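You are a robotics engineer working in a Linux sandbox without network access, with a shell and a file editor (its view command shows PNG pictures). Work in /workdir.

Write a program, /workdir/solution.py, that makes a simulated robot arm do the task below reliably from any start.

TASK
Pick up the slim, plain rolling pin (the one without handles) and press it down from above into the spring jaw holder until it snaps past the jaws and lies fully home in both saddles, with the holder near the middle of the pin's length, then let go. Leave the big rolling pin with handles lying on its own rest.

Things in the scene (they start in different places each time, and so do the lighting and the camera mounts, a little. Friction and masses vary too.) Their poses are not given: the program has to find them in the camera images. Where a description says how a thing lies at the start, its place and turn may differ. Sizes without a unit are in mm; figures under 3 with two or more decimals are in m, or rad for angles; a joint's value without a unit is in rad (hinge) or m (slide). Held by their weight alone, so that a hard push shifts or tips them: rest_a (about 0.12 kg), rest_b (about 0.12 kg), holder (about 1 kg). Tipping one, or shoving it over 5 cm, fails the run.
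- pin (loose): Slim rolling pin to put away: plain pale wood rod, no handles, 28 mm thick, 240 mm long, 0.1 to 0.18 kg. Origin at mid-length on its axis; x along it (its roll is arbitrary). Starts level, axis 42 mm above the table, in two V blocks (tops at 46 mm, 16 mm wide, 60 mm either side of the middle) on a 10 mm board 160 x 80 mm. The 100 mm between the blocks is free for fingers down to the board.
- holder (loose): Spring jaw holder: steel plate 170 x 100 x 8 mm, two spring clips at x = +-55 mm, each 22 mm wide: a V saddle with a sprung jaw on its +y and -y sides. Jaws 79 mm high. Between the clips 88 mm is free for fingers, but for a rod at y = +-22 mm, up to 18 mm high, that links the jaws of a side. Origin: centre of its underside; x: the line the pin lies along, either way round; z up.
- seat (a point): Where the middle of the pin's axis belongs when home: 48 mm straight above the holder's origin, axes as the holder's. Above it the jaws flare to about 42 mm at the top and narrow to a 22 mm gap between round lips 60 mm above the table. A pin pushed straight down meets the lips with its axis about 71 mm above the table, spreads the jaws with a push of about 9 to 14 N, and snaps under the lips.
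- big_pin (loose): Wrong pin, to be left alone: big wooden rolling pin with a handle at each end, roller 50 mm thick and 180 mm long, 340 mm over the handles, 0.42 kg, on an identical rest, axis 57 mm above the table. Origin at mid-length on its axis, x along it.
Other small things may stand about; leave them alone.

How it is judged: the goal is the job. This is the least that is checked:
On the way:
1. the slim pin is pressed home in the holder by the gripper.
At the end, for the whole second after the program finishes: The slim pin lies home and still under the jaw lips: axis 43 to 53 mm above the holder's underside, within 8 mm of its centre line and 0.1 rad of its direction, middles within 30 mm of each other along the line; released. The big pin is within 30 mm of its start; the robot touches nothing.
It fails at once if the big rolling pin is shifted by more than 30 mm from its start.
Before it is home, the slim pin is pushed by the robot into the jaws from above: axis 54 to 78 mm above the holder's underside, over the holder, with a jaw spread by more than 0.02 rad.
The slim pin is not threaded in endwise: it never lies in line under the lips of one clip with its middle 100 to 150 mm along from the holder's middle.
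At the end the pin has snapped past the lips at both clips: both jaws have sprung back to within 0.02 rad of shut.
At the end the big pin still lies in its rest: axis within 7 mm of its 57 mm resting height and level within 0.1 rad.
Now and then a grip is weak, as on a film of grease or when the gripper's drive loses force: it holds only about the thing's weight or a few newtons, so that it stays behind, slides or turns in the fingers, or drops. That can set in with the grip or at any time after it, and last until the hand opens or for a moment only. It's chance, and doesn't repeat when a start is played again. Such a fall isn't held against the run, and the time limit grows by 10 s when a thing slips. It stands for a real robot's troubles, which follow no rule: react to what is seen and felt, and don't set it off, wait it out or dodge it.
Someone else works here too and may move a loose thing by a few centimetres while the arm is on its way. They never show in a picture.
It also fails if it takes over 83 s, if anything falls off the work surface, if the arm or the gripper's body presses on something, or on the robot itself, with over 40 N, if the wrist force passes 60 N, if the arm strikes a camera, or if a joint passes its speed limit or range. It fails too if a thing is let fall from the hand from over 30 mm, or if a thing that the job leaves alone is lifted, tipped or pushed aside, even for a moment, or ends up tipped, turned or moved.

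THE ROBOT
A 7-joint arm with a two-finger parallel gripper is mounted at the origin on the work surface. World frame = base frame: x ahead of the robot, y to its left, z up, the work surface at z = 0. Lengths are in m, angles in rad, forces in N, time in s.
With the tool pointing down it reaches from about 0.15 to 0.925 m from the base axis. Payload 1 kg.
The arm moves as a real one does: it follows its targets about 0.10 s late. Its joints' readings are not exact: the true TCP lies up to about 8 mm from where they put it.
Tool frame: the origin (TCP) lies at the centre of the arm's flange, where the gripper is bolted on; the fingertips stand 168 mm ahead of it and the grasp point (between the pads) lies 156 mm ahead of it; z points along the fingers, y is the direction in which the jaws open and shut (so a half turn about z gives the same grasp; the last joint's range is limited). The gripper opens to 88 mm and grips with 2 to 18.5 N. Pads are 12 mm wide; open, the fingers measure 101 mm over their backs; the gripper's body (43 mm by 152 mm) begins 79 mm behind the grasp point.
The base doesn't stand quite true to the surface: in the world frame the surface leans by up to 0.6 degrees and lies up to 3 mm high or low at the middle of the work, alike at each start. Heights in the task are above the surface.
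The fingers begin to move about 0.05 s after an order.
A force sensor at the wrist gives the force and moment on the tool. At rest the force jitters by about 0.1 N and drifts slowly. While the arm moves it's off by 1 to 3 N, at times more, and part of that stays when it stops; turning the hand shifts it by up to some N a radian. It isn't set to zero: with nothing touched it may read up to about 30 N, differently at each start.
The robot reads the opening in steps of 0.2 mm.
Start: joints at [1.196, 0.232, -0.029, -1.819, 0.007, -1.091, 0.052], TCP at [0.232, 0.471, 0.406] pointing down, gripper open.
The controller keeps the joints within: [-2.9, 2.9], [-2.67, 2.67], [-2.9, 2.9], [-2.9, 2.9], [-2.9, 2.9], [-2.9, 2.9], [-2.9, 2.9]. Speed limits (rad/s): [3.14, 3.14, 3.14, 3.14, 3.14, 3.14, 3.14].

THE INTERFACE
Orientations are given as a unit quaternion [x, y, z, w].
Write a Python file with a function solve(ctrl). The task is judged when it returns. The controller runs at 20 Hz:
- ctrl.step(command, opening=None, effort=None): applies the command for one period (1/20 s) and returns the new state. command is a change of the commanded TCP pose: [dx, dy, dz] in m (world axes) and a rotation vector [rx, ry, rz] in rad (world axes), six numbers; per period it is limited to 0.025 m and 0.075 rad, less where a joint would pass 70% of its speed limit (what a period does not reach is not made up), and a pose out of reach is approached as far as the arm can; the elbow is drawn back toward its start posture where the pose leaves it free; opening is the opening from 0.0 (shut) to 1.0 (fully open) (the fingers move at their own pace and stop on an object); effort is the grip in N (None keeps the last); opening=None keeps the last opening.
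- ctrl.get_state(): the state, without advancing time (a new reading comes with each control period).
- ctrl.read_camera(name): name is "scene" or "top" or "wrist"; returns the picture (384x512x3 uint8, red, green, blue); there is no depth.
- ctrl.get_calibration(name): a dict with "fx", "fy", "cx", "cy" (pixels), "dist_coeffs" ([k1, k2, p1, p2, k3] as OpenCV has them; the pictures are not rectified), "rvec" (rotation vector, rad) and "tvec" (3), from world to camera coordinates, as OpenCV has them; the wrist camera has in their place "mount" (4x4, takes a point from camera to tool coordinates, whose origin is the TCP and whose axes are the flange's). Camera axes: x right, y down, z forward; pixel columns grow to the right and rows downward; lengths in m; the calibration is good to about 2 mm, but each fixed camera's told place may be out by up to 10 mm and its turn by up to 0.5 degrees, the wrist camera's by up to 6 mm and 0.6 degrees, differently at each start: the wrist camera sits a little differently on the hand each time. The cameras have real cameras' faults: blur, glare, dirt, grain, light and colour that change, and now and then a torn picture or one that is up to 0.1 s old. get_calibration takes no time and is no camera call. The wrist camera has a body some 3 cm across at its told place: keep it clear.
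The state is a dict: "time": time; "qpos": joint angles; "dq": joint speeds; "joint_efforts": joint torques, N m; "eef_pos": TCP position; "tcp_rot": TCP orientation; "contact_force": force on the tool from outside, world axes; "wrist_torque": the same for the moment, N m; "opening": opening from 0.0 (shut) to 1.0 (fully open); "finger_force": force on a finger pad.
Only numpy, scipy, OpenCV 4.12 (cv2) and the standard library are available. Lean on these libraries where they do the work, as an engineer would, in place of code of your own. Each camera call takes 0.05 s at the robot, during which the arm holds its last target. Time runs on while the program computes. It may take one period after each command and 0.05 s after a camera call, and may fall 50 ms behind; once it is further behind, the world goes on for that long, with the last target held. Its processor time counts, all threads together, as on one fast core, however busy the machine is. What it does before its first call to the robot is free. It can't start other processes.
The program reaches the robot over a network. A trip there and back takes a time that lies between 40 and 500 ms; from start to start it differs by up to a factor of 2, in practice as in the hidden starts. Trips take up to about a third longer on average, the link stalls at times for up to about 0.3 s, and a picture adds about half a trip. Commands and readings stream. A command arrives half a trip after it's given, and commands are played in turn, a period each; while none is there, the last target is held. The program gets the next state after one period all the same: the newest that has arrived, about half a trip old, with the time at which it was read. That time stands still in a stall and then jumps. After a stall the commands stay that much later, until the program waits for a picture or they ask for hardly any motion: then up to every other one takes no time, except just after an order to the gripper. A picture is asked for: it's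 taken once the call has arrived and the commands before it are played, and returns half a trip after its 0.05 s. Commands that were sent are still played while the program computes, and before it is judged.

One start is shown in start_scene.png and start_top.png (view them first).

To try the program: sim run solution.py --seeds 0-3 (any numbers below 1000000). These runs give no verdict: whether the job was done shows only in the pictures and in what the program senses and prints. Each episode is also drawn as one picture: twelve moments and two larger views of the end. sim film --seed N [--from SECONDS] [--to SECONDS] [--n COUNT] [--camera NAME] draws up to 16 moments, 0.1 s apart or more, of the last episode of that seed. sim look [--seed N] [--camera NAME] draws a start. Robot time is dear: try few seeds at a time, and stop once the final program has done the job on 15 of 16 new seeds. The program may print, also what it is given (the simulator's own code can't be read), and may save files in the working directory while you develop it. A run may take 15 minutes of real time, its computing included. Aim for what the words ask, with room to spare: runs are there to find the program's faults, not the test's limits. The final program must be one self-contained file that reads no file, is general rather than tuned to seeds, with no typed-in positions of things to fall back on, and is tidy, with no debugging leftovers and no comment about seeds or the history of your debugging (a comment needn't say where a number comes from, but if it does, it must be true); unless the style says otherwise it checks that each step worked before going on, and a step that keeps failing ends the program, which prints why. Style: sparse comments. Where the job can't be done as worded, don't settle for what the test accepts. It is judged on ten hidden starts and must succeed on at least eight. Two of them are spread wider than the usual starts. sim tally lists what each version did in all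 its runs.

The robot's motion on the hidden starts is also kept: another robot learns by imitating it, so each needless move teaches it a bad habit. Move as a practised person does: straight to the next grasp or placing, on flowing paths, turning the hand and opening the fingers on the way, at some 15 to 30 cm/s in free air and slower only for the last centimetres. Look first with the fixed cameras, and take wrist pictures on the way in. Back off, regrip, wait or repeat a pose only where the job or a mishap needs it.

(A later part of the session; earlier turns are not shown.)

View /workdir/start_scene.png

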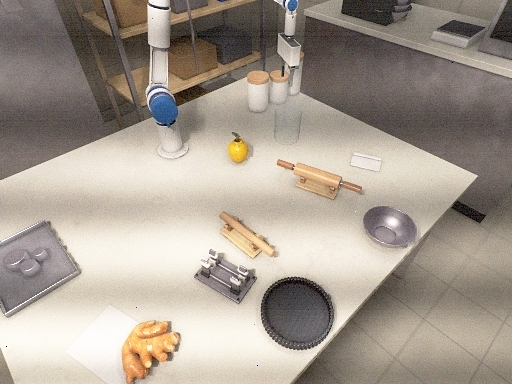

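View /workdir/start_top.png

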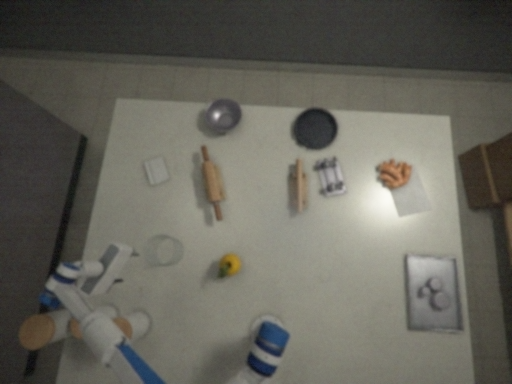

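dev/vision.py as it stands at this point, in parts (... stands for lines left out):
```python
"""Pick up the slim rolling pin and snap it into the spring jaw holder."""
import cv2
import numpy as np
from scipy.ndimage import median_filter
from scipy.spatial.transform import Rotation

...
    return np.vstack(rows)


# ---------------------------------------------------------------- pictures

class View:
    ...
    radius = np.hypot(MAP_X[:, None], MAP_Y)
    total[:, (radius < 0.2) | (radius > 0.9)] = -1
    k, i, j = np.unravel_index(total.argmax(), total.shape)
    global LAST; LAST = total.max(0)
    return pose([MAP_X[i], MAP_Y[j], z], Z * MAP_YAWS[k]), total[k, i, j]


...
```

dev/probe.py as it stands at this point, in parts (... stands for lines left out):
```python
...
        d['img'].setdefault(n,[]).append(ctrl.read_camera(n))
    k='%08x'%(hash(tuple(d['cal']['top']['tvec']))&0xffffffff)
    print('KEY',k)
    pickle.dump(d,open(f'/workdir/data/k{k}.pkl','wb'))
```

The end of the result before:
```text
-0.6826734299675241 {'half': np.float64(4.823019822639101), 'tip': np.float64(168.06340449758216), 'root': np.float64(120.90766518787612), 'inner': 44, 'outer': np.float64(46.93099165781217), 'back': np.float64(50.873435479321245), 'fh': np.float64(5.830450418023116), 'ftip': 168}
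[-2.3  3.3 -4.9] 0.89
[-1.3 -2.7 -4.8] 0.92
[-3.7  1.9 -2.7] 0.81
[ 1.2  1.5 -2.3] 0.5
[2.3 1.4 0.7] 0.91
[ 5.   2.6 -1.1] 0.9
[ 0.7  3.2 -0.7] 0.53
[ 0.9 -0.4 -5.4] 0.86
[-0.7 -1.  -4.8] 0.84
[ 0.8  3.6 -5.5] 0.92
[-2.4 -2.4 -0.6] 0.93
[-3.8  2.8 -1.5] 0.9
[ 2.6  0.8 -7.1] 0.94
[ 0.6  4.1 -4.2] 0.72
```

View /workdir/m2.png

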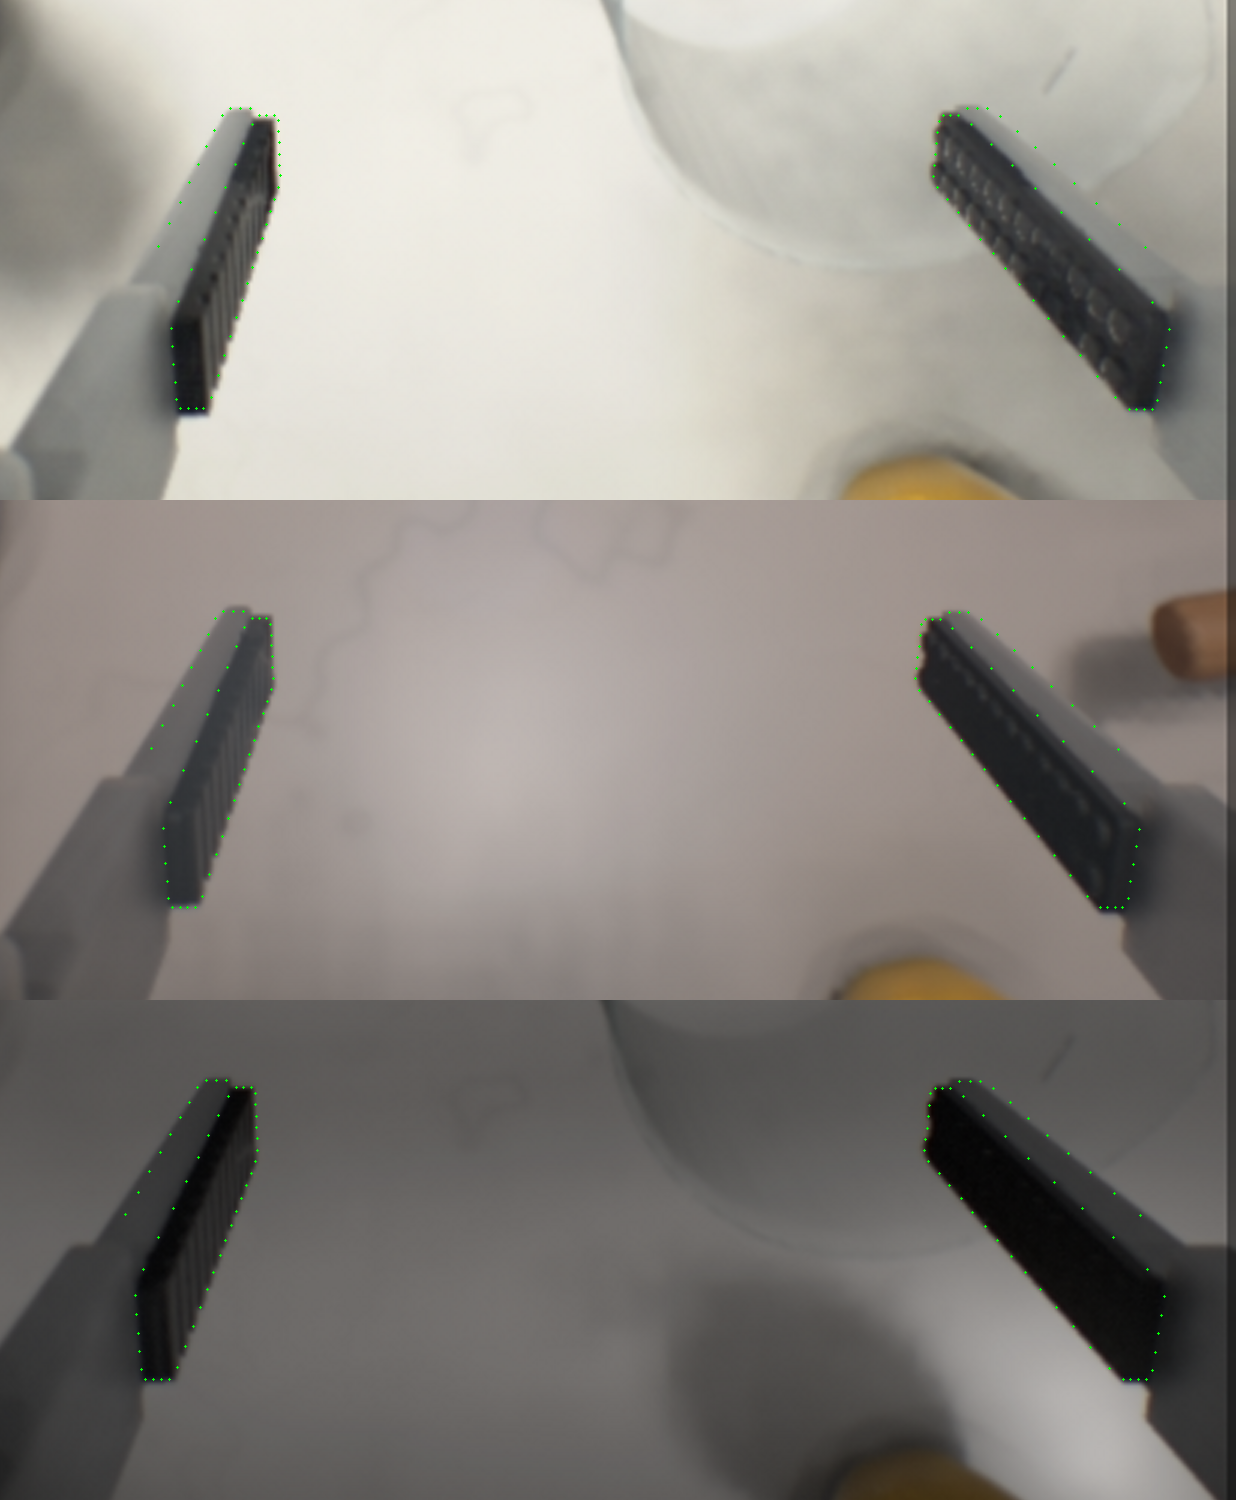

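```bash
cd /workdir; python3 - <<'E'
s=open('dev/vision.py').read()
a=s.index('PAD = ');b=s.index('# ---------------------------------------------------------------- pictures')
s=s[:a]+'''def finger_outline(eye):
    """The fully open fingers and their pads, in the flange frame."""
    rows = []
    for s in (-1, 1):
        mirror = np.array([1, s, 1])
        for a, b, count in (([-4.8, 44, 120], [-4.8, 44, 167], 14), ([-4.8, 44, 167], [4.8, 44, 167], 6),
                            ([4.8, 44, 167], [4.8, 47, 167], 3), ([4.8, 47, 120], [4.8, 47, 167], 8),
                            ([4.8, 47, 120], [-4.8, 47, 120], 5), ([-4.8, 44, 120], [-4.8, 47, 120], 4),
                            ([5.8, 50.8, 130], [5.8, 50.8, 167], 8), ([5.8, 47, 167], [5.8, 50.8, 167], 3)):
            rows.append(line(eye, mirror * a, mirror * b, mirror * [0, 45.5, 145], count, DARK))
    return np.vstack(rows)


def hand_boxes(gap):
    """What of the hand the wrist camera sees, in the flange frame; gap between the pads in mm."""
    finger = np.array([[[-6, 0, 118], [6, 7, 168]], [[-8, 2, 88], [8, 13, 122]], [[-12, 0, 60], [12, 60, 92]]])
    finger = finger + [0, gap / 2, 0]
    return [*finger, *(finger * [1, -1, 1])]


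'''+s[b:]
s=s.replace("    global LAST; LAST = total.max(0)\n","")
open('dev/vision.py','w').write(s)
E
cat > dev/job.py <<'E'


# ---------------------------------------------------------------- arm
# The hand frame lies at the grasp point, x along a held pin, z up the fingers.

PERIOD = 0.05
FLANGE = pose(Z * GRASP_DEPTH, X * np.pi)
GRIP = 18.5


class Failure(Exception):
    pass


def path(start, goal, via=(), speed=0.28, last=(0, 0), turning=(0, 0.9)):
    """Hand poses, one per period, on a Bezier curve; last = (length, speed) of a slow final stretch."""
    control = np.array([start[:3, 3], *via, goal[:3, 3]])
    u = np.linspace(0, 1, 300)
    points = BPoly(control[:, None], [0, 1])(u)
    length = np.r_[0, np.cumsum(np.linalg.norm(np.diff(points, axis=0), axis=1))]
    share = length / length[-1] if length[-1] > 0.02 else u
    share = ((share - turning[0]) / (turning[1] - turning[0])).clip(0, 1)
    turns = np.outer(share ** 2 * (3 - 2 * share), rotvec_of(goal @ inverse(start)))
    way = np.maximum(np.diff(length), np.linalg.norm(np.diff(turns, axis=0), axis=1) * speed / 1.1)
    way = np.r_[0, np.cumsum(way + 1e-7)]
    limit = np.where(length > length[-1] - last[0], last[1] or speed, speed)
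    limit[[0, -1]] = 0
    pace = np.sqrt(np.min(limit ** 2 + 2 * 0.7 * abs(way[:, None] - way), axis=1))
    times = np.r_[0, np.cumsum(2 * np.diff(way) / (pace[1:] + pace[:-1]))]
    ticks = np.arange(-PERIOD, times[-1] + 3 * PERIOD, PERIOD)
    track = np.array([np.convolve(np.interp(ticks, times, column), [0.25, 0.5, 0.25], "valid")
                      for column in np.c_[points, turns].T]).T
    poses = np.tile(np.eye(4), (len(track), 1, 1))
    poses[:, :3, :3] = Rotation.from_rotvec(track[:, 3:]).as_matrix() @ start[:3, :3]
    poses[:, :3, 3] = track[:, :3]
    return poses


class Arm:
    def __init__(self, ctrl):
        self.ctrl = ctrl
        self.states = [ctrl.get_state()]
        self.target = self.hand()

    def hand(self, state=None):
        state = state or self.states[-1]
        return pose(state["eef_pos"], Rotation.from_quat(state["tcp_rot"]).as_rotvec()) @ inverse(FLANGE)

    def gap(self):
        return self.states[-1]["opening"] * STROKE

    def force(self, count=2):
        return np.mean([state["contact_force"] for state in self.states[-count:]], axis=0)

    def step(self, target=None, gap=None):
        target = self.target if target is None else target
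        before, after = self.target @ FLANGE, target @ FLANGE
        command = np.r_[after[:3, 3] - before[:3, 3], rotvec_of(after @ inverse(before))]
        self.states.append(self.ctrl.step(command, None if gap is None else gap / STROKE, GRIP))
        self.target = target

    def follow(self, poses, stop=lambda: False):
        """Run along the poses; False if stop() cut that short."""
        for target in poses:
            self.step(target)
            if stop():
                return False
        return True

    def wait(self, done, seconds):
        for _ in range(round(seconds / PERIOD)):
            if done():
                return True
            self.step()
        return done()

    def picture(self, name):
        image = self.ctrl.read_camera(name)
        self.states.append(self.ctrl.get_state())
        return image


# ---------------------------------------------------------------- job

def facing_out(T):
    """The same two-ended thing, with its x pointing away from the base."""
    return T if T[:2, 0] @ T[:2, 3] > 0 else T @ pose(rotvec=Z * np.pi)


def level(T, z=None, ahead=0.0):
    return pose([*T[:2, 3], T[2, 3] if z is None else z], Z * yaw_of(T)) @ pose(X * ahead)


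def turned(T, reach, step):
    return [pose(T[:3, 3], Z * a) @ pose(rotvec=rotvec_of(T)) for a in np.arange(-reach, reach + step / 2, step)]


class Job:
    def __init__(self, ctrl):
        self.ctrl = ctrl
        self.arm = Arm(ctrl)
        self.lens = ctrl.get_calibration("wrist")
        self.mount = np.array(self.lens["mount"])
        self.mount_checked = False

    def fixed_view(self, name):
        c = self.ctrl.get_calibration(name)
        return View(self.arm.picture(name), c, inverse(pose(c["tvec"], c["rvec"])))

    def wrist_view(self):
        for _ in range(2):
            self.arm.step()
        image = self.arm.picture("wrist")
        flange = self.arm.hand() @ FLANGE
        view = CloseView(image, self.lens, flange @ self.mount)
        if not self.mount_checked:
            guess = view.search(finger_outline, [flange @ pose(Z * z * MM) for z in range(-8, 7, 2)], 8 * MM, MM)[0]
            fingers, support = view.fit(finger_outline, guess, [0.005, 0.005, 0.005, 1e-4, 1e-4, 0.005], (4, 3, 2.5))
            print('fingers', (inverse(flange) @ fingers)[:3, 3] / MM, support)
            if support > 0.5:
                self.mount, self.mount_checked = inverse(fingers) @ view.camera, True
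                view.camera = flange @ self.mount
        view.valid[338:] = 0
        view.hide(flange, hand_boxes(self.arm.gap() / MM))
        return view

    def run(self):
        arm = self.arm
        show = lambda n, T, q: print('%.2f' % arm.states[-1]['time'], n, (T[:3, 3] / MM).round(1), rotvec_of(T).round(3), round(q, 2))
        views = [self.fixed_view(name) for name in ("scene", "top")]
        big, _ = find_big_pin(views)
        pin, q = find_pin(views, REST_Z, big); pin = facing_out(pin); show('pin0', pin, q)
        holder, q = find_holder(views); holder = facing_out(holder); show('holder0', holder, q)
        goal = level(pin, 0.21, 0.015)
        arm.follow(path(arm.target, goal, [[*goal[:2, 3], arm.target[2, 3]]]))
        view = self.wrist_view()
        guess = view.search(pin_outline, turned(pin, 0.24, 0.04), 0.048, 0.003)[0]
        pin, q = view.fit(pin_outline, guess, [.01, .01, .01, 1e-4, .01, .1]); show('pin', pin, q)
        arm.follow(path(arm.target, level(pin, 0.12, -0.02)))
        view = self.wrist_view()
        guess = view.search(pin_outline, turned(pin, 0.24, 0.04), 0.048, 0.003)[0]
        pin2, q = view.fit(pin_outline, guess, [.01, .01, .002, 1e-4, .01, .1]); show('pin2', pin2, q)
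        if np.linalg.norm((pin2 - pin)[:3, 3]) > .006: pin = pin2
        grasp = level(pin, pin[2, 3] - 3 * MM)
        arm.follow(path(arm.target, grasp, [grasp[:3, 3] + Z * .06], last=(0.015, 0.06), turning=(0, .6)))
        arm.step(gap=0)
        arm.wait(lambda: arm.states[-1]['finger_force'] > 15, 2)
        print('gap', arm.gap())
        held = inverse(grasp) @ level(pin)
        goal = level(holder, 0.125)
        arm.follow(path(arm.target, goal, [[*pin[:2, 3], .19], [*pin[:2, 3], .17], [*goal[:2, 3], .18]], turning=(.2, .95)))
        view = self.wrist_view()
        hand = arm.hand()
        guess = view.search(held_pin_outline, [hand @ held], 0.004, 0.001)[0]
        seen, q = view.fit(held_pin_outline, guess, [1e-3, .003, .005, 1e-4, .05, .02]); show('held', inverse(hand) @ seen, q)
        view.hide(seen, [[[-120, -13, -3], [120, 13, 3]]], 6)
        guess = view.search(holder_outline, turned(holder, 0.24, 0.04), 0.048, 0.003)[0]
        holder, q = view.fit(holder_outline, guess, [.01, .01, .01, .008, .008, .1]); show('holder', holder, q)
        held = inverse(hand) @ seen
        held[0, 3] = 0
        home = level(holder @ pose(Z * SEAT_Z)) @ inverse(level(held))
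        show('home', home, 0)
        zero = arm.force(1)
        arm.follow(path(arm.target, home, [home[:3, 3] + Z * .05], last=(0.035, 0.025), turning=(0, .5)))
        arm.wait(lambda: False, .6)
        for i in range(20):
            if (arm.force() - zero)[2] > 15: break
            arm.step(pose(-Z * 0.25 * MM) @ arm.target)
        arm.wait(lambda: False, .5)
        arm.step(gap=STROKE)
        arm.wait(lambda: arm.gap() > .035, 2)
        arm.follow(path(arm.target, level(home, .21, .015), [home[:3, 3] + Z * .1]))
        view = self.wrist_view()
        guess = view.search(pin_outline, turned(holder @ pose(Z * SEAT_Z), 0.08, 0.04), 0.03, 0.003)[0]
        pin, q = view.fit(pin_outline, guess, [.01, .01, .01, 1e-4, .01, .1]); show('pinF', pin, q)
        view.hide(pin, [[[-120, -13, -3], [120, 13, 3]]], 3)
        holder, q = view.fit(holder_outline, holder, [.01, .01, .01, .008, .008, .1]); show('holderF', holder, q)
        show('rel', inverse(holder) @ pin, 0)


def solve(ctrl):
    try:
        Job(ctrl).run()
    except Failure as why:
        print("Stopped:", why)
E
cat > dev/wrap.py <<'E'


_solve = solve
class _Rec:
    def __init__(s, c): s.c = c; s.log = []; s.pics = []; s.p = np.array(c.get_state()['eef_pos']); s.op=1
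    def get_state(s): return s.c.get_state()
    def get_calibration(s, n): return s.c.get_calibration(n)
    def step(s, cmd, opening=None, effort=None):
        s.p = s.p + cmd[:3]
        if opening is not None: s.op=opening
        if '_tamper' in globals(): opening, effort = _tamper(s, opening, effort)
        st = s.c.step(cmd, opening, effort); s.log.append((s.p, s.op, st)); return st
    def read_camera(s, n):
        im = s.c.read_camera(n); s.pics.append((n, im, s.c.get_state())); return im
def solve(ctrl):
    import pickle
    np.set_printoptions(precision=3, suppress=True, linewidth=200)
    r = _Rec(ctrl); cal = {n: ctrl.get_calibration(n) for n in ('scene', 'top', 'wrist')}
    k = '%08x' % (hash(tuple(cal['top']['tvec'])) & 0xffffffff); print('KEY', k)
    try: _solve(r)
    finally: pickle.dump(dict(cal=cal, log=r.log, pics=r.pics), open(f'/workdir/data/k{k}.pkl', 'wb'))
E
sed -i 's/^from scipy.ndimage import median_filter/from scipy.interpolate import BPoly\n&/' dev/vision.py
cat > run.sh <<'E'
#!/bin/bash
# usage: run.sh seeds [tamper.py]
cd /workdir; cat dev/vision.py dev/job.py > solution.py; cat solution.py dev/wrap.py $2 > dev/rec.py
sim run dev/rec.py --seeds $1 > log.txt; awk -v t=${3:-r} '/^seed [0-9]+: /{s=$2; sub(":","",s)} /KEY/{system("mv data/k"$2".pkl data/" t s".pkl")}' log.txt; grep -v KEY log.txt | tee -a all.txt
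E
chmod +x run.sh
cat > dev/plog.py <<'E'
import pickle,sys,numpy as np
np.set_printoptions(precision=1,suppress=True,linewidth=200,sign=' ')
d=pickle.load(open(f'data/{sys.argv[1]}.pkl','rb'));a,b=map(float,sys.argv[2:4]);f0=None
for p,op,s in d['log'][::int(sys.argv[4]) if len(sys.argv)>4 else 1]:
    if a<=s['time']<=b:
        if f0 is None:f0=s['contact_force'];t0=s['wrist_torque']
        print('%.2f cz %.1f op %.2f'%(s['time'],p[2]*1000-156,op),s['eef_pos']*1000-[0,0,156],'F',s['contact_force']-f0,'T',(s['wrist_torque']-t0)*100,'gap %.1f ff %.1f'%(s['opening']*88,s['finger_force']))
E
./run.sh 2-3
```

```text
seed 2: ran (18.52 s, 0.69 s of it while the program computed)
  peaks (forces smoothed over 0.04 s; joint_speed as a share of its limit): {'wrist_N': 13.73, 'joint_speed': 0.17}; upsets: ['holder was moved 19 mm at 9.4 s']
  printed:
    0.79 pin0 [595. 100.  42.] [ 0.     0.    -0.209] 0.93
    0.79 holder0 [ 630. -225.    0.] [ 0.     0.    -0.209] 1.39
    fingers [-3.722  1.989 -1.757] 0.8482639877168207
    4.31 pin [592.   91.7  36.6] [ 0.     0.001 -0.185] 0.85
    5.86 pin2 [556.1  97.6  36.5] [ 0.     0.001 -0.186] 0.79
    gap 0.026871357240127094
    10.44 held [ 4.1 -0.3  4.8] [0.    0.003 0.005] 0.96
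    10.44 holder [ 637.2 -240.    -1.5] [ 0.001 -0.    -0.263] 0.76
    10.44 home [ 637.3 -239.8   41.7] [ 0.     0.    -0.268] 0
    17.07 pinF [ 649.4 -245.7   42.7] [ 0.001  0.    -0.267] 0.63
    17.07 holderF [ 638.9 -242.7   -2.3] [-0.001 -0.001 -0.267] 0.72
    17.07 rel [10.9 -0.2 45. ] [0.002 0.001 0.   ] 0
seed 3: ran (18.79 s, 0.7 s of it while the program computed)
  peaks (forces smoothed over 0.04 s; joint_speed as a share of its limit): {'wrist_N': 17.38, 'joint_speed': 0.23}; upsets: ['holder was moved 25 mm at 3.5 s']
  printed:
    0.95 pin0 [635. 155.  42.] [ 0.     0.    -0.105] 0.91
    0.95 holder0 [405.  70.   0.] [0.    0.    0.105] 1.18
    fingers [ 1.125  1.451 -5.042] 0.9455597178953269
    4.51 pin [636.2 159.8  36.6] [ 0.     0.001 -0.076] 0.93
    6.17 pin2 [648.5 156.6  36. ] [ 0.     0.    -0.078] 0.82
    gap 0.026871357240127094
    10.60 held [-2.1 -0.1  6.4] [ 0.    -0.014  0.   ] 0.94
    10.60 holder [403.1 101.   -1.9] [ 0.001 -0.     0.036] 0.6
    10.60 home [403.1 101.   39.8] [0.    0.    0.036] 0
    17.32 pinF [394.1 101.3  43.4] [0.001 0.001 0.034] 0.85
    17.32 holderF [404.7 102.5  -2.7] [ 0.004 -0.001  0.035] 0.76
    17.32 rel [-10.6  -0.6  46.1] [-0.003  0.001 -0.001] 0
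seed 2 drawn, picture: /workdir/pics/film_17_2.png
seed 3 drawn, picture: /workdir/pics/film_17_3.png
2 run
```

View /workdir/pics/film_17_2.png

```bash
cd /workdir; python3 dev/plog.py r2 6.5 16.5 2; python3 dev/plog.py r3 2.8 4 3; python3 dev/plog.py r3 11 16 2; cat > dev/pics.py <<'E'
import pickle,sys,numpy as np,cv2
im=[p[1][...,::-1] for k in sys.argv[1:] for p in pickle.load(open(f'data/{k}.pkl','rb'))['pics'][2:]]
im+=[im[0]*0]*(-len(im)%4)
cv2.imwrite('m.png',np.vstack([np.hstack(im[i:i+4]) for i in range(0,len(im),4)]))
E
python3 dev/pics.py r2 r3
```

View /workdir/m.png

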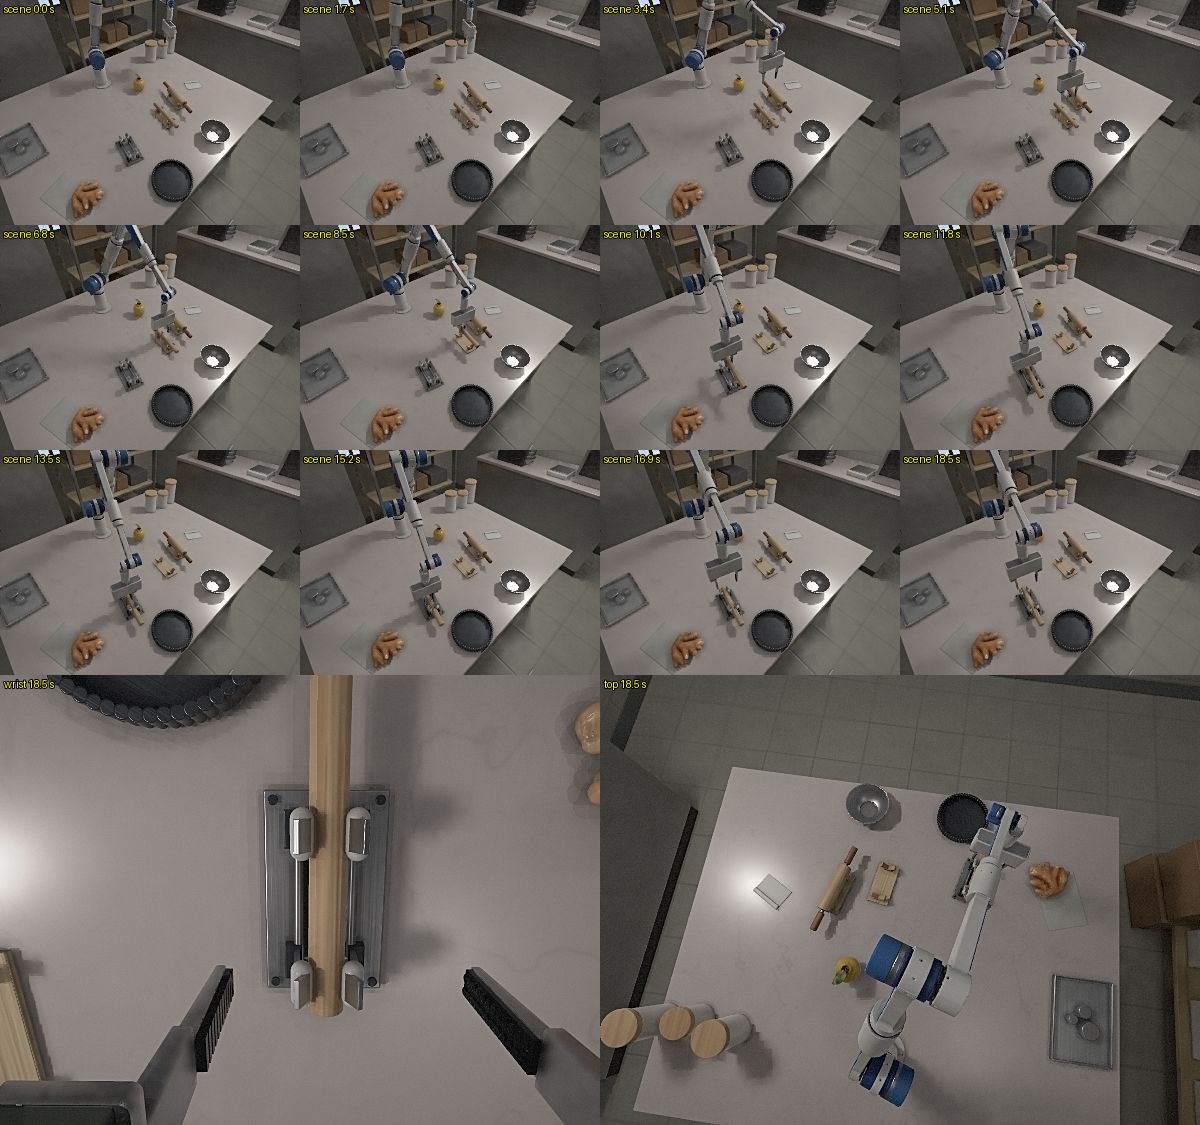

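```text
6.55 cz 46.9 op 1.00 [ 565.9   96.2  106.7] F [ 0.  0.  0.] T [ 0.  0.  0.] gap 88.0 ff 0.0
6.65 cz 40.9 op 1.00 [ 561.2   96.8   90.6] F [-1.3 -0.7 -1.2] T [-0.8  0.3  0.8] gap 88.0 ff 0.0
6.76 cz 35.4 op 1.00 [ 557.6   97.3   70.2] F [ 0.2  0.2 -0.3] T [-1.3  0.3  1.8] gap 88.0 ff 0.0
6.86 cz 33.5 op 1.00 [ 556.    97.5   55.5] F [-0.4  0.2  0.1] T [-1.2  1.7  0.5] gap 88.0 ff 0.0
6.92 cz 33.5 op 0.00 [ 555.9   97.5   49.9] F [-1.  -0.2  0.5] T [-0.8  0.7  0.8] gap 88.0 ff 0.0
7.05 cz 33.5 op 0.00 [ 556.2   97.5   41.6] F [-0.9  0.3 -0. ] T [ 0.8  0.3  0.4] gap 88.0 ff 0.0
7.14 cz 33.5 op 0.00 [ 556.2   97.5   36.7] F [ 0.2  0.3  0.3] T [-0.8 -0.3  1.2] gap 88.0 ff 0.0
7.26 cz 33.5 op 0.00 [ 556.    97.4   34.1] F [-1.3 -0.  -0. ] T [-1.4  0.1 -0.5] gap 88.0 ff 0.0
7.32 cz 33.5 op 0.00 [ 556.1   97.4   33.9] F [-1.6 -0.  -0.1] T [-0.7 -0.7  0.1] gap 82.8 ff 0.0
7.42 cz 33.5 op 0.00 [ 556.2   97.5   33.5] F [-1.2  0.  -0.1] T [-0.2  1.3  1.6] gap 64.8 ff 0.0
7.56 cz 33.5 op 0.00 [ 556.1   97.5   33. ] F [-1.2  0.   0. ] T [-0.3 -0.7  0.4] gap 40.1 ff 0.0
7.66 cz 33.5 op 0.00 [ 556.1   97.6   33.1] F [-0.7  0.1 -1.1] T [-0.1 -2.9  1.5] gap 26.9 ff 18.5
7.72 cz 35.1 op 0.00 [ 556.    97.6   33.2] F [-0.8  0.1 -1.3] T [ 2.3 -3.7  1.8] gap 26.9 ff 18.5
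7.84 cz 41.8 op 0.00 [ 556.    97.6   33.4] F [-1.3  0.  -1.5] T [ 1.9 -2.5  2.2] gap 26.9 ff 18.5
7.95 cz 55.8 op 0.00 [ 556.    97.6   33.6] F [-1.1  0.2 -1.3] T [ 1.1 -0.2  1.8] gap 26.9 ff 18.5
8.05 cz 76.8 op 0.00 [ 556.    97.5   33.8] F [-1.   0.2 -1.3] T [ 1.9  1.5  2.3] gap 26.9 ff 18.5
8.15 cz 103.2 op 0.00 [ 555.8   97.5   35.2] F [-0.6 -0.1 -1.6] T [ 3.1  2.7  3. ] gap 26.9 ff 18.5
8.25 cz 129.1 op 0.00 [ 554.8   97.2   41.1] F [-1.   0.4 -2.4] T [ 0.8  9.1  0.7] gap 26.9 ff 18.5
8.34 cz 148.4 op 0.00 [ 554.6   97.    53.1] F [-1.2  0.3 -2. ] T [ 0.9  6.8  1.7] gap 26.9 ff 18.5
8.45 cz 159.0 op 0.00 [ 555.2   96.9   75.4] F [ 0.2 -1.2 -2.7] T [ 1.5  7.5  1. ] gap 26.9 ff 18.5
8.54 cz 164.3 op 0.00 [ 555.9   95.1   99. ] F [ 0.3  0.7 -2.4] T [ 3.9  7.8  1.7] gap 26.9 ff 18.5
8.65 cz 166.7 op 0.00 [ 558.3   86.9  127.3] F [-0.7  0.4 -1.6] T [ 7.8  7.7  1.9] gap 26.9 ff 18.5
8.75 cz 167.3 op 0.00 [ 562.7   69.4  147.6] F [ 0.1  0.6 -2.5] T [ 6.   6.8  2.1] gap 26.9 ff 18.5
8.83 cz 166.8 op 0.00 [ 567.4   49.1  157.9] F [-1.8 -0.6 -1. ] T [ 2.9  5.9  1.3] gap 26.9 ff 18.5
8.95 cz 165.2 op 0.00 [ 574.2   17.7  165.5] F [-2.2  0.  -2.1] T [ 0.4  6.9 -0.1] gap 26.9 ff 18.5
9.05 cz 162.6 op 0.00 [580.4  -9.7 168.8] F [-1.  -0.6 -1. ] T [ 1.   6.4  2.2] gap 26.9 ff 18.5
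9.15 cz 159.0 op 0.00 [586.6 -37.  169.5] F [ 0.1 -0.9 -2.3] T [ 0.2  5.8  2.2] gap 26.9 ff 18.5
9.24 cz 153.8 op 0.00 [592.4 -62.  169.1] F [-0.4  0.9 -2.4] T [ 1.1  6.   1.3] gap 26.9 ff 18.5
9.33 cz 146.8 op 0.00 [598.1 -87.3 167.8] F [ 0.   0.1 -1.6] T [-0.   6.8  1.1] gap 26.9 ff 18.5
9.44 cz 138.5 op 0.00 [ 604.6 -117.8  165.5] F [ 0.4  0.2 -1.4] T [-0.5  6.9  1.1] gap 26.9 ff 18.5
9.54 cz 130.1 op 0.00 [ 610.7 -145.3  162.1] F [-0.1 -0.3 -2.8] T [-0.1  6.6  0.8] gap 26.9 ff 18.5
9.62 cz 125.6 op 0.00 [ 615.3 -165.3  158.5] F [-1.4 -0.6 -2.3] T [-1.1  6.2  1.5] gap 26.9 ff 18.5
9.75 cz 125.0 op 0.00 [ 622.7 -198.   149.8] F [-0.1 -1.1 -2. ] T [-4.4  4.3 -0.1] gap 26.9 ff 18.5
9.85 cz 125.0 op 0.00 [ 626.4 -215.2  141.4] F [-0.6 -0.4 -1.9] T [-4.7  4.9  0.3] gap 26.9 ff 18.5
10.64 cz 123.8 op 0.00 [ 630.2 -224.9  125.5] F [-0.9 -0.  -1.8] T [ 0.   5.7  1.5] gap 26.9 ff 18.5
10.74 cz 117.4 op 0.00 [ 630.1 -225.   125.5] F [-1.   0.2 -1.9] T [ 0.8  6.4  1.1] gap 26.9 ff 18.5
10.84 cz 104.4 op 0.00 [ 630.1 -225.   125.5] F [-0.9 -0.1 -1.8] T [-0.   6.2  1.2] gap 26.9 ff 18.5
10.95 cz 89.1 op 0.00 [ 630.  -225.2  125.4] F [-0.8 -0.2 -1.6] T [ 0.6  7.5  1.2] gap 26.9 ff 18.5
11.04 cz 79.4 op 0.00 [ 630.3 -225.8  124.5] F [-0.9  0.2 -1.2] T [ 0.8  6.   1. ] gap 26.9 ff 18.5
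11.12 cz 75.4 op 0.00 [ 631.2 -227.5  120. ] F [-1.3  0.5 -0.7] T [ 1.   5.5  1.4] gap 26.9 ff 18.5
11.22 cz 72.9 op 0.00 [ 632.7 -231.1  107.9] F [-0.8 -0.4 -0.8] T [-0.8  5.7  2. ] gap 26.9 ff 18.5
11.34 cz 70.4 op 0.00 [ 635.  -235.3   89.7] F [-1.4  0.3 -2.6] T [-0.1  5.9  0.8] gap 26.9 ff 18.5
11.44 cz 67.9 op 0.00 [ 636.  -238.    79.6] F [-0.8 -0.3 -2. ] T [-0.7  6.1  1.1] gap 26.9 ff 18.5
11.54 cz 65.5 op 0.00 [ 636.4 -238.5   75.4] F [-0.9 -0.2 -1.7] T [-0.3  5.4  1.7] gap 26.9 ff 18.5
11.64 cz 63.0 op 0.00 [ 636.7 -238.5   73.7] F [-1.   0.4 -1.9] T [ 0.5  5.2  1.7] gap 26.9 ff 18.5
11.72 cz 60.5 op 0.00 [ 636.8 -238.6   71.9] F [-0.8  0.2 -1.2] T [ 0.4  5.5  0.7] gap 26.9 ff 18.5
11.84 cz 58.0 op 0.00 [ 636.9 -238.8   68.9] F [-0.6  0.2 -1.3] T [ 6.9  2.9  5.5] gap 26.9 ff 18.5
11.93 cz 55.5 op 0.00 [ 637.2 -238.6   66.8] F [-0.8  0.7 -0.6] T [11.7 -0.9  5.7] gap 26.9 ff 18.5
12.04 cz 53.0 op 0.00 [ 637.6 -238.5   64.3] F [-1.9  1.4  4.7] T [ 26.3  13.3  11.8] gap 26.9 ff 18.4
12.15 cz 50.5 op 0.00 [ 638.  -239.2   63.1] F [-2.3  2.2  6.2] T [ 27.1  24.1   9.6] gap 26.9 ff 18.4
12.23 cz 48.0 op 0.00 [ 638.3 -239.6   61.6] F [-1.4  1.3  6.6] T [ 25.3  17.7  10.9] gap 26.9 ff 18.4
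12.34 cz 45.5 op 0.00 [ 638.7 -239.7   59.1] F [-1.   1.3  5.5] T [ 21.5   4.1  10.3] gap 26.9 ff 18.4
12.45 cz 43.0 op 0.00 [ 638.8 -239.7   56. ] F [-0.4  1.1  3.8] T [16.1 -7.5 10.3] gap 26.9 ff 18.5
12.53 cz 41.7 op 0.00 [ 638.6 -239.6   52.7] F [ 1.1  0.2 -0.6] T [  8.1 -26.4   7.6] gap 26.9 ff 18.5
12.64 cz 41.7 op 0.00 [ 637.5 -239.5   48.1] F [-0.3  1.3  4.1] T [29.3 -7.6  6.5] gap 26.9 ff 18.5
12.74 cz 41.7 op 0.00 [ 637.5 -239.3   46.5] F [-1.   2.1  3.1] T [ 33.5  10.7   8.3] gap 26.9 ff 18.5
12.83 cz 41.7 op 0.00 [ 637.1 -239.3   43. ] F [ 0.2  1.2 -2.5] T [  7.3 -21.3   1.2] gap 26.9 ff 18.5
12.94 cz 41.7 op 0.00 [ 636.8 -239.3   41.3] F [-1.7  2.3  3.8] T [ 37.4  10.1   4. ] gap 26.9 ff 18.4
13.03 cz 41.7 op 0.00 [ 636.9 -239.4   41.3] F [-2.1  2.6  4.4] T [ 40.6  18.9   2.3] gap 26.9 ff 18.4
13.14 cz 41.7 op 0.00 [ 637.  -239.7   41.3] F [-2.1  2.6  5.6] T [ 43.5  20.1   1.3] gap 26.9 ff 18.4
13.23 cz 41.4 op 0.00 [ 637.1 -239.8   41.3] F [-2.4  2.6  4.6] T [ 41.3  19.5   1.8] gap 26.9 ff 18.4
13.34 cz 40.9 op 0.00 [ 637.2 -240.1   41.3] F [-2.2  2.1  3.4] T [ 36.2  19.5   2.7] gap 26.9 ff 18.4
13.41 cz 40.4 op 0.00 [ 637.2 -240.2   41.3] F [-2.2  2.   2.7] T [ 33.4  18.4   2.6] gap 26.9 ff 18.4
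13.53 cz 39.9 op 0.00 [ 637.1 -240.2   41.3] F [-2.   1.9  1.7] T [ 29.5  12.8   2.1] gap 26.9 ff 18.5
13.64 cz 39.4 op 0.00 [ 637.1 -240.2   41.3] F [-2.2  1.9  2.5] T [ 31.3  18.3   1.2] gap 26.9 ff 18.4
13.74 cz 38.9 op 0.00 [ 637.2 -240.2   41.3] F [-2.7  1.9  3.4] T [ 33.1  25.4   1.7] gap 26.9 ff 18.4
13.84 cz 38.4 op 0.00 [ 637.3 -240.2   41.3] F [-3.1  2.2  5. ] T [ 37.1  35.6   1.7] gap 26.9 ff 18.4
13.94 cz 37.9 op 0.00 [ 637.4 -240.3   41.3] F [-2.8  2.1  5.6] T [ 34.3  32.6   2.6] gap 26.9 ff 18.4
14.04 cz 37.4 op 0.00 [ 637.5 -240.5   41.2] F [-3.3  2.4  6.4] T [ 36.   37.8   1.9] gap 26.9 ff 18.4
14.14 cz 36.9 op 0.00 [ 637.7 -240.7   41.3] F [-3.2  2.4  7.4] T [ 36.2  37.5   1.9] gap 26.9 ff 18.4
14.24 cz 36.7 op 0.00 [ 637.8 -240.8   41.2] F [-3.4  2.4  7.9] T [ 37.6  39.7   1.5] gap 26.9 ff 18.4
14.35 cz 36.7 op 0.00 [ 637.9 -240.9   41.2] F [-3.8  2.4  9.2] T [ 38.3  43.4   1.5] gap 26.9 ff 18.3
14.43 cz 36.7 op 0.00 [ 638.  -241.    41.2] F [-3.8  2.4  9.7] T [ 38.3  46.    1.4] gap 26.9 ff 18.3
14.53 cz 36.7 op 0.00 [ 638.1 -241.1   41.2] F [-4.1  2.6 10.4] T [ 39.3  49.7   1.5] gap 26.9 ff 18.3
14.63 cz 36.7 op 0.00 [ 638.2 -241.2   41.2] F [-4.   2.6 11.4] T [ 39.9  49.1   1.7] gap 26.9 ff 18.3
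14.73 cz 36.7 op 1.00 [ 638.3 -241.2   41.2] F [-4.1  2.7 11.9] T [ 41.2  51.5   3. ] gap 26.9 ff 18.3
14.83 cz 36.7 op 1.00 [ 638.3 -241.3   41.2] F [-4.2  2.7 12.2] T [ 42.5  51.3   1.3] gap 26.9 ff 18.3
14.94 cz 36.7 op 1.00 [ 638.4 -241.3   41.1] F [-4.2  2.7 12.7] T [ 40.9  54.    1.9] gap 26.9 ff 18.3
15.04 cz 36.7 op 1.00 [ 638.4 -241.4   41.2] F [-4.3  2.7 12.5] T [ 40.5  52.9   2.5] gap 26.9 ff 18.3
15.13 cz 36.7 op 1.00 [ 637.7 -241.3   39.3] F [-1.1  0.1  0.2] T [-0.4 -0.5  1.2] gap 34.5 ff 0.0
15.24 cz 36.9 op 1.00 [ 636.9 -241.    37.7] F [-1.1  0.1 -0.1] T [-1.4 -0.5  0.7] gap 53.1 ff 0.0
15.34 cz 40.6 op 1.00 [ 637.  -240.7   37.3] F [-0.8  0.2  0.1] T [-0.8 -0.5  0.9] gap 71.7 ff 0.0
15.45 cz 51.1 op 1.00 [ 637.1 -240.4   37.2] F [-0.7  0.   0.3] T [-0.2 -0.9  1.8] gap 85.8 ff 0.0
15.54 cz 68.6 op 1.00 [ 637.2 -240.2   37.1] F [-1.   0.2  0.1] T [-1.4 -0.6  1.8] gap 87.8 ff 0.0
15.64 cz 92.9 op 1.00 [ 637.2 -240.    37.1] F [-0.9  0.1  0.4] T [-1.4 -0.8  1.1] gap 88.0 ff 0.0
15.74 cz 120.6 op 1.00 [ 636.6 -239.7   38.9] F [-0.7  0.3 -0.1] T [ 0.6 -1.4  2.3] gap 88.0 ff 0.0
15.84 cz 148.4 op 1.00 [ 636.2 -239.6   48.5] F [-1.2  0.2 -0. ] T [-0.4  0.2  1.7] gap 88.0 ff 0.0
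15.93 cz 173.7 op 1.00 [ 636.9 -239.8   65.1] F [ 0.2  0.6 -0.1] T [-0.4 -1.2  0.9] gap 88.0 ff 0.0
16.02 cz 192.6 op 1.00 [ 637.8 -240.1   86.7] F [-0.2 -0.2 -0.1] T [-0.1 -1.1  1.3] gap 88.0 ff 0.0
16.14 cz 204.4 op 1.00 [ 639.7 -240.7  118.8] F [-2.4  0.3 -0.3] T [-1.3 -0.3  1.8] gap 88.0 ff 0.0
16.23 cz 209.4 op 1.00 [ 641.6 -241.2  142.3] F [-0.8 -0.4 -0.2] T [-0.8 -0.2  1.6] gap 88.0 ff 0.0
16.34 cz 210.0 op 1.00 [ 645.2 -242.1  172.6] F [-0.  -0.5  1.4] T [-0.5 -0.5  1.1] gap 88.0 ff 0.0
16.42 cz 210.0 op 1.00 [ 647.5 -242.7  188. ] F [-0.4 -0.3  0.4] T [ 0.1 -1.2  1.4] gap 88.0 ff 0.0
2.80 cz 243.9 op 1.00 [ 383.3  354.3  249. ] F [ 0.  0.  0.] T [ 0.  0.  0.] gap 88.0 ff 0.0
2.94 cz 241.7 op 1.00 [ 414.8  330.2  248.1] F [-1.   0.2 -0.5] T [ 0.8 -1.   0.1] gap 88.0 ff 0.0
3.09 cz 238.7 op 1.00 [ 448.1  304.8  246.9] F [-3.   0.1  0.1] T [-0.5  0.1  0.5] gap 88.0 ff 0.0
3.22 cz 234.5 op 1.00 [ 475.8  283.6  245.6] F [-0.4 -1.   0.9] T [-0.6 -1.   0.9] gap 88.0 ff 0.0
3.41 cz 228.1 op 1.00 [ 518.3  251.3  243. ] F [-0.4  0.7  0.6] T [-1.  -1.1 -0. ] gap 88.0 ff 0.0
3.52 cz 219.6 op 1.00 [ 544.2  231.5  240.9] F [-0.6  1.   0.4] T [-0.4 -1.1  0.2] gap 88.0 ff 0.0
3.70 cz 211.2 op 1.00 [ 583.3  200.4  236.7] F [ 0.6  0.6  0.7] T [-1.1 -0.4  0.4] gap 88.0 ff 0.0
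3.86 cz 210.0 op 1.00 [ 617.1  174.3  230.4] F [-0.3  1.1  0. ] T [-1.5 -2.3  1.1] gap 88.0 ff 0.0
11.08 cz 91.4 op 0.00 [ 405.1   69.9  125.4] F [ 0.  0.  0.] T [ 0.  0.  0.] gap 26.9 ff 18.5
11.21 cz 79.8 op 0.00 [ 405.    70.3  125. ] F [ 0.  -0.   0.4] T [-0.4  0.5  1.3] gap 26.9 ff 18.5
11.32 cz 74.2 op 0.00 [ 405.1   72.5  122. ] F [-0.9 -0.5  0.2] T [-1.8  1.3  1. ] gap 26.9 ff 18.5
11.42 cz 71.6 op 0.00 [ 404.7   77.3  114.4] F [ 0.1 -0.5  0.6] T [-2.5  2.  -0.6] gap 26.9 ff 18.5
11.51 cz 69.2 op 0.00 [ 404.4   84.3  103.2] F [ 0.2  0.4  0.3] T [-0.6 -1.4  0.4] gap 26.9 ff 18.5
11.62 cz 66.7 op 0.00 [ 403.6   91.7   87.4] F [ 0.2  0.1 -0.3] T [ 1.6 -0.3  1.6] gap 26.9 ff 18.5
11.72 cz 64.3 op 0.00 [ 403.2   95.2   77.5] F [-0.5  0.4 -0.3] T [ 1.3  1.3  0.8] gap 26.9 ff 18.5
11.82 cz 61.8 op 0.00 [ 403.3   96.6   73.3] F [-0.5 -0.3 -0.6] T [ 0.2  0.4  1.3] gap 26.9 ff 18.5
11.90 cz 59.3 op 0.00 [ 403.5   97.2   71.6] F [ 0.1 -0.2  0.2] T [ 0.5  1.2  1.3] gap 26.9 ff 18.5
12.02 cz 56.9 op 0.00 [ 403.5   97.9   69. ] F [-0.2 -0.3  0.1] T [-0.6 -0.1  1. ] gap 26.9 ff 18.5
12.12 cz 54.4 op 0.00 [ 403.4   98.4   66.5] F [-0.   0.   0.6] T [ 0.6  0.5  1.1] gap 26.9 ff 18.5
12.21 cz 51.9 op 0.00 [ 403.3   98.9   64.1] F [-0.5 -0.1  0.6] T [-0.6 -0.1  1.4] gap 26.9 ff 18.5
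12.32 cz 49.4 op 0.00 [ 403.5   99.9   61.5] F [-0.5  1.5  1.7] T [26.2  5.9 -1.6] gap 26.9 ff 18.4
12.42 cz 46.9 op 0.00 [ 403.9  100.3   59.8] F [-1.1 -0.3  8.2] T [-4.4 22.7 -0.3] gap 26.9 ff 18.3
12.51 cz 44.4 op 0.00 [ 404.1  100.4   57.7] F [-1.  -0.3  7.5] T [-5.  11.3  3.4] gap 26.9 ff 18.3
12.60 cz 41.9 op 0.00 [ 404.2  100.6   55.4] F [-0.2 -0.6  6.5] T [-6.9  4.6  3.5] gap 26.9 ff 18.3
12.72 cz 40.0 op 0.00 [ 404.   100.6   52.1] F [ 0.5 -0.2  4.5] T [-7.4 -8.6  4. ] gap 26.9 ff 18.4
12.79 cz 39.8 op 0.00 [ 403.8  100.6   49.8] F [ 0.8 -0.5  3.2] T [ -5.  -16.8   4.8] gap 26.9 ff 18.4
12.91 cz 39.8 op 0.00 [ 403.5  100.6   46.5] F [ 1.7 -0.1  1.3] T [ -4.5 -30.4   0.6] gap 26.9 ff 18.5
12.99 cz 39.8 op 0.00 [ 403.3  100.6   44.4] F [ 1.1 -0.2  1.4] T [ -2.7 -24.4   0.8] gap 26.9 ff 18.5
13.10 cz 39.8 op 0.00 [ 402.5  100.6   41.3] F [ 0.8 -0.6 -1.9] T [ -4.8 -13.    1. ] gap 26.9 ff 18.5
13.22 cz 39.8 op 0.00 [ 402.1  100.5   39.3] F [ 0.3 -1.8 -1.8] T [-22.5  -6.1   0.5] gap 26.9 ff 18.5
13.30 cz 39.8 op 0.00 [ 402.   100.5   39.3] F [ 0.1 -1.3 -1.9] T [-17.5   1.6   1.1] gap 26.9 ff 18.5
13.42 cz 39.8 op 0.00 [ 402.   100.8   39.2] F [-0.3 -1.5 -1.9] T [-18.4   3.6   0. ] gap 26.9 ff 18.5
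13.47 cz 39.3 op 0.00 [ 402.   100.9   39.2] F [-0.2 -1.5 -1.9] T [-19.    3.9  -0. ] gap 26.9 ff 18.5
13.62 cz 38.8 op 0.00 [ 401.9  101.1   39.2] F [-0.2 -1.5 -2.2] T [-19.8   4.9   0.4] gap 26.9 ff 18.5
13.72 cz 38.3 op 0.00 [ 402.   101.3   39.3] F [-0.5 -0.9 -3.8] T [-12.4   8.7   0.6] gap 26.9 ff 18.5
13.82 cz 37.8 op 0.00 [ 402.   101.3   39.3] F [-0.5 -0.7 -4.9] T [-6.2 11.8  1.6] gap 26.9 ff 18.6
13.92 cz 37.3 op 0.00 [ 402.1  101.3   39.3] F [-0.8 -0.2 -5.8] T [-2.8 15.5  1.4] gap 26.9 ff 18.6
14.02 cz 36.8 op 0.00 [ 402.4  101.3   39.3] F [-1. -0. -5.] T [-0.2 16.3  1.4] gap 26.9 ff 18.6
14.12 cz 36.3 op 0.00 [ 403.   101.3   39.3] F [-1.5  0.2 -2.7] T [-1.  22.2  2.1] gap 26.9 ff 18.5
14.19 cz 35.8 op 0.00 [ 403.3  101.2   39.1] F [-1.3  0.1 -1.7] T [  1.6  21.    1.1] gap 26.9 ff 18.5
14.30 cz 35.3 op 0.00 [ 403.9  101.2   38.8] F [-0.5 -0.1 -0.8] T [  1.   10.9   0.6] gap 26.9 ff 18.5
14.41 cz 34.8 op 0.00 [ 404.1  101.2   38.3] F [-0.3 -0.3  0.8] T [-0.6  8.6  0.9] gap 26.9 ff 18.4
14.52 cz 34.8 op 0.00 [ 404.2  101.2   38. ] F [-1.7 -0.3  7.3] T [-2.  29.4  1.9] gap 26.9 ff 18.3
14.60 cz 34.8 op 0.00 [ 404.2  101.2   38. ] F [-3.2  0.  11.3] T [  3.1  51.    1.5] gap 26.9 ff 18.2
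14.71 cz 34.8 op 0.00 [ 404.2  101.2   37.9] F [-4.4  0.1 15.3] T [  2.   71.3   2.6] gap 26.9 ff 18.1
14.80 cz 34.8 op 0.00 [ 404.4  101.2   37.8] F [-4.3 -0.3 17.9] T [-1.  71.6  1.4] gap 26.9 ff 18.0
14.88 cz 34.8 op 0.00 [ 404.7  101.1   37.9] F [-4.6 -0.2 18.8] T [-1.3 72.3  2.2] gap 26.9 ff 18.0
15.00 cz 34.8 op 1.00 [ 404.7  101.1   37.8] F [-4.4 -0.1 18.6] T [-2.1 72.4  3.3] gap 26.9 ff 18.0
15.09 cz 34.8 op 1.00 [ 404.8  101.1   37.9] F [-4.1 -0.2 18.5] T [-2.  71.1  1.6] gap 26.9 ff 18.0
15.18 cz 34.8 op 1.00 [ 404.7  101.1   37.9] F [-4.3 -0.2 18.6] T [-1.6 70.4  1.7] gap 26.9 ff 18.0
15.32 cz 34.8 op 1.00 [ 404.7  101.1   37.9] F [-4.4 -0.2 18.6] T [-2.5 72.2  3.1] gap 26.9 ff 18.0
15.42 cz 34.8 op 1.00 [ 404.9  101.2   36.8] F [-0.  -0.   1.4] T [-1.2  1.5  2.3] gap 34.2 ff 0.0
15.52 cz 35.0 op 1.00 [ 404.7  101.1   36. ] F [ 0.2 -0.2  1.7] T [-0.4  1.1  1.2] gap 51.6 ff 0.0
15.62 cz 38.7 op 1.00 [ 404.2  100.9   35.5] F [ 0.  0.  2.] T [ 0.9  1.2  1.5] gap 70.0 ff 0.0
15.71 cz 49.2 op 1.00 [ 403.8  100.8   35.3] F [ 0.4 -0.2  1.8] T [ 0.3  1.3  1.9] gap 84.3 ff 0.0
15.82 cz 66.7 op 1.00 [ 403.5  100.8   35.2] F [ 0.  -0.1  1.8] T [ 0.2  0.9  1. ] gap 87.5 ff 0.0
15.91 cz 90.9 op 1.00 [ 403.4  100.9   35.1] F [ 0.3 -0.2  1.8] T [ 0.3  1.5  1.1] gap 88.0 ff 0.0
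```

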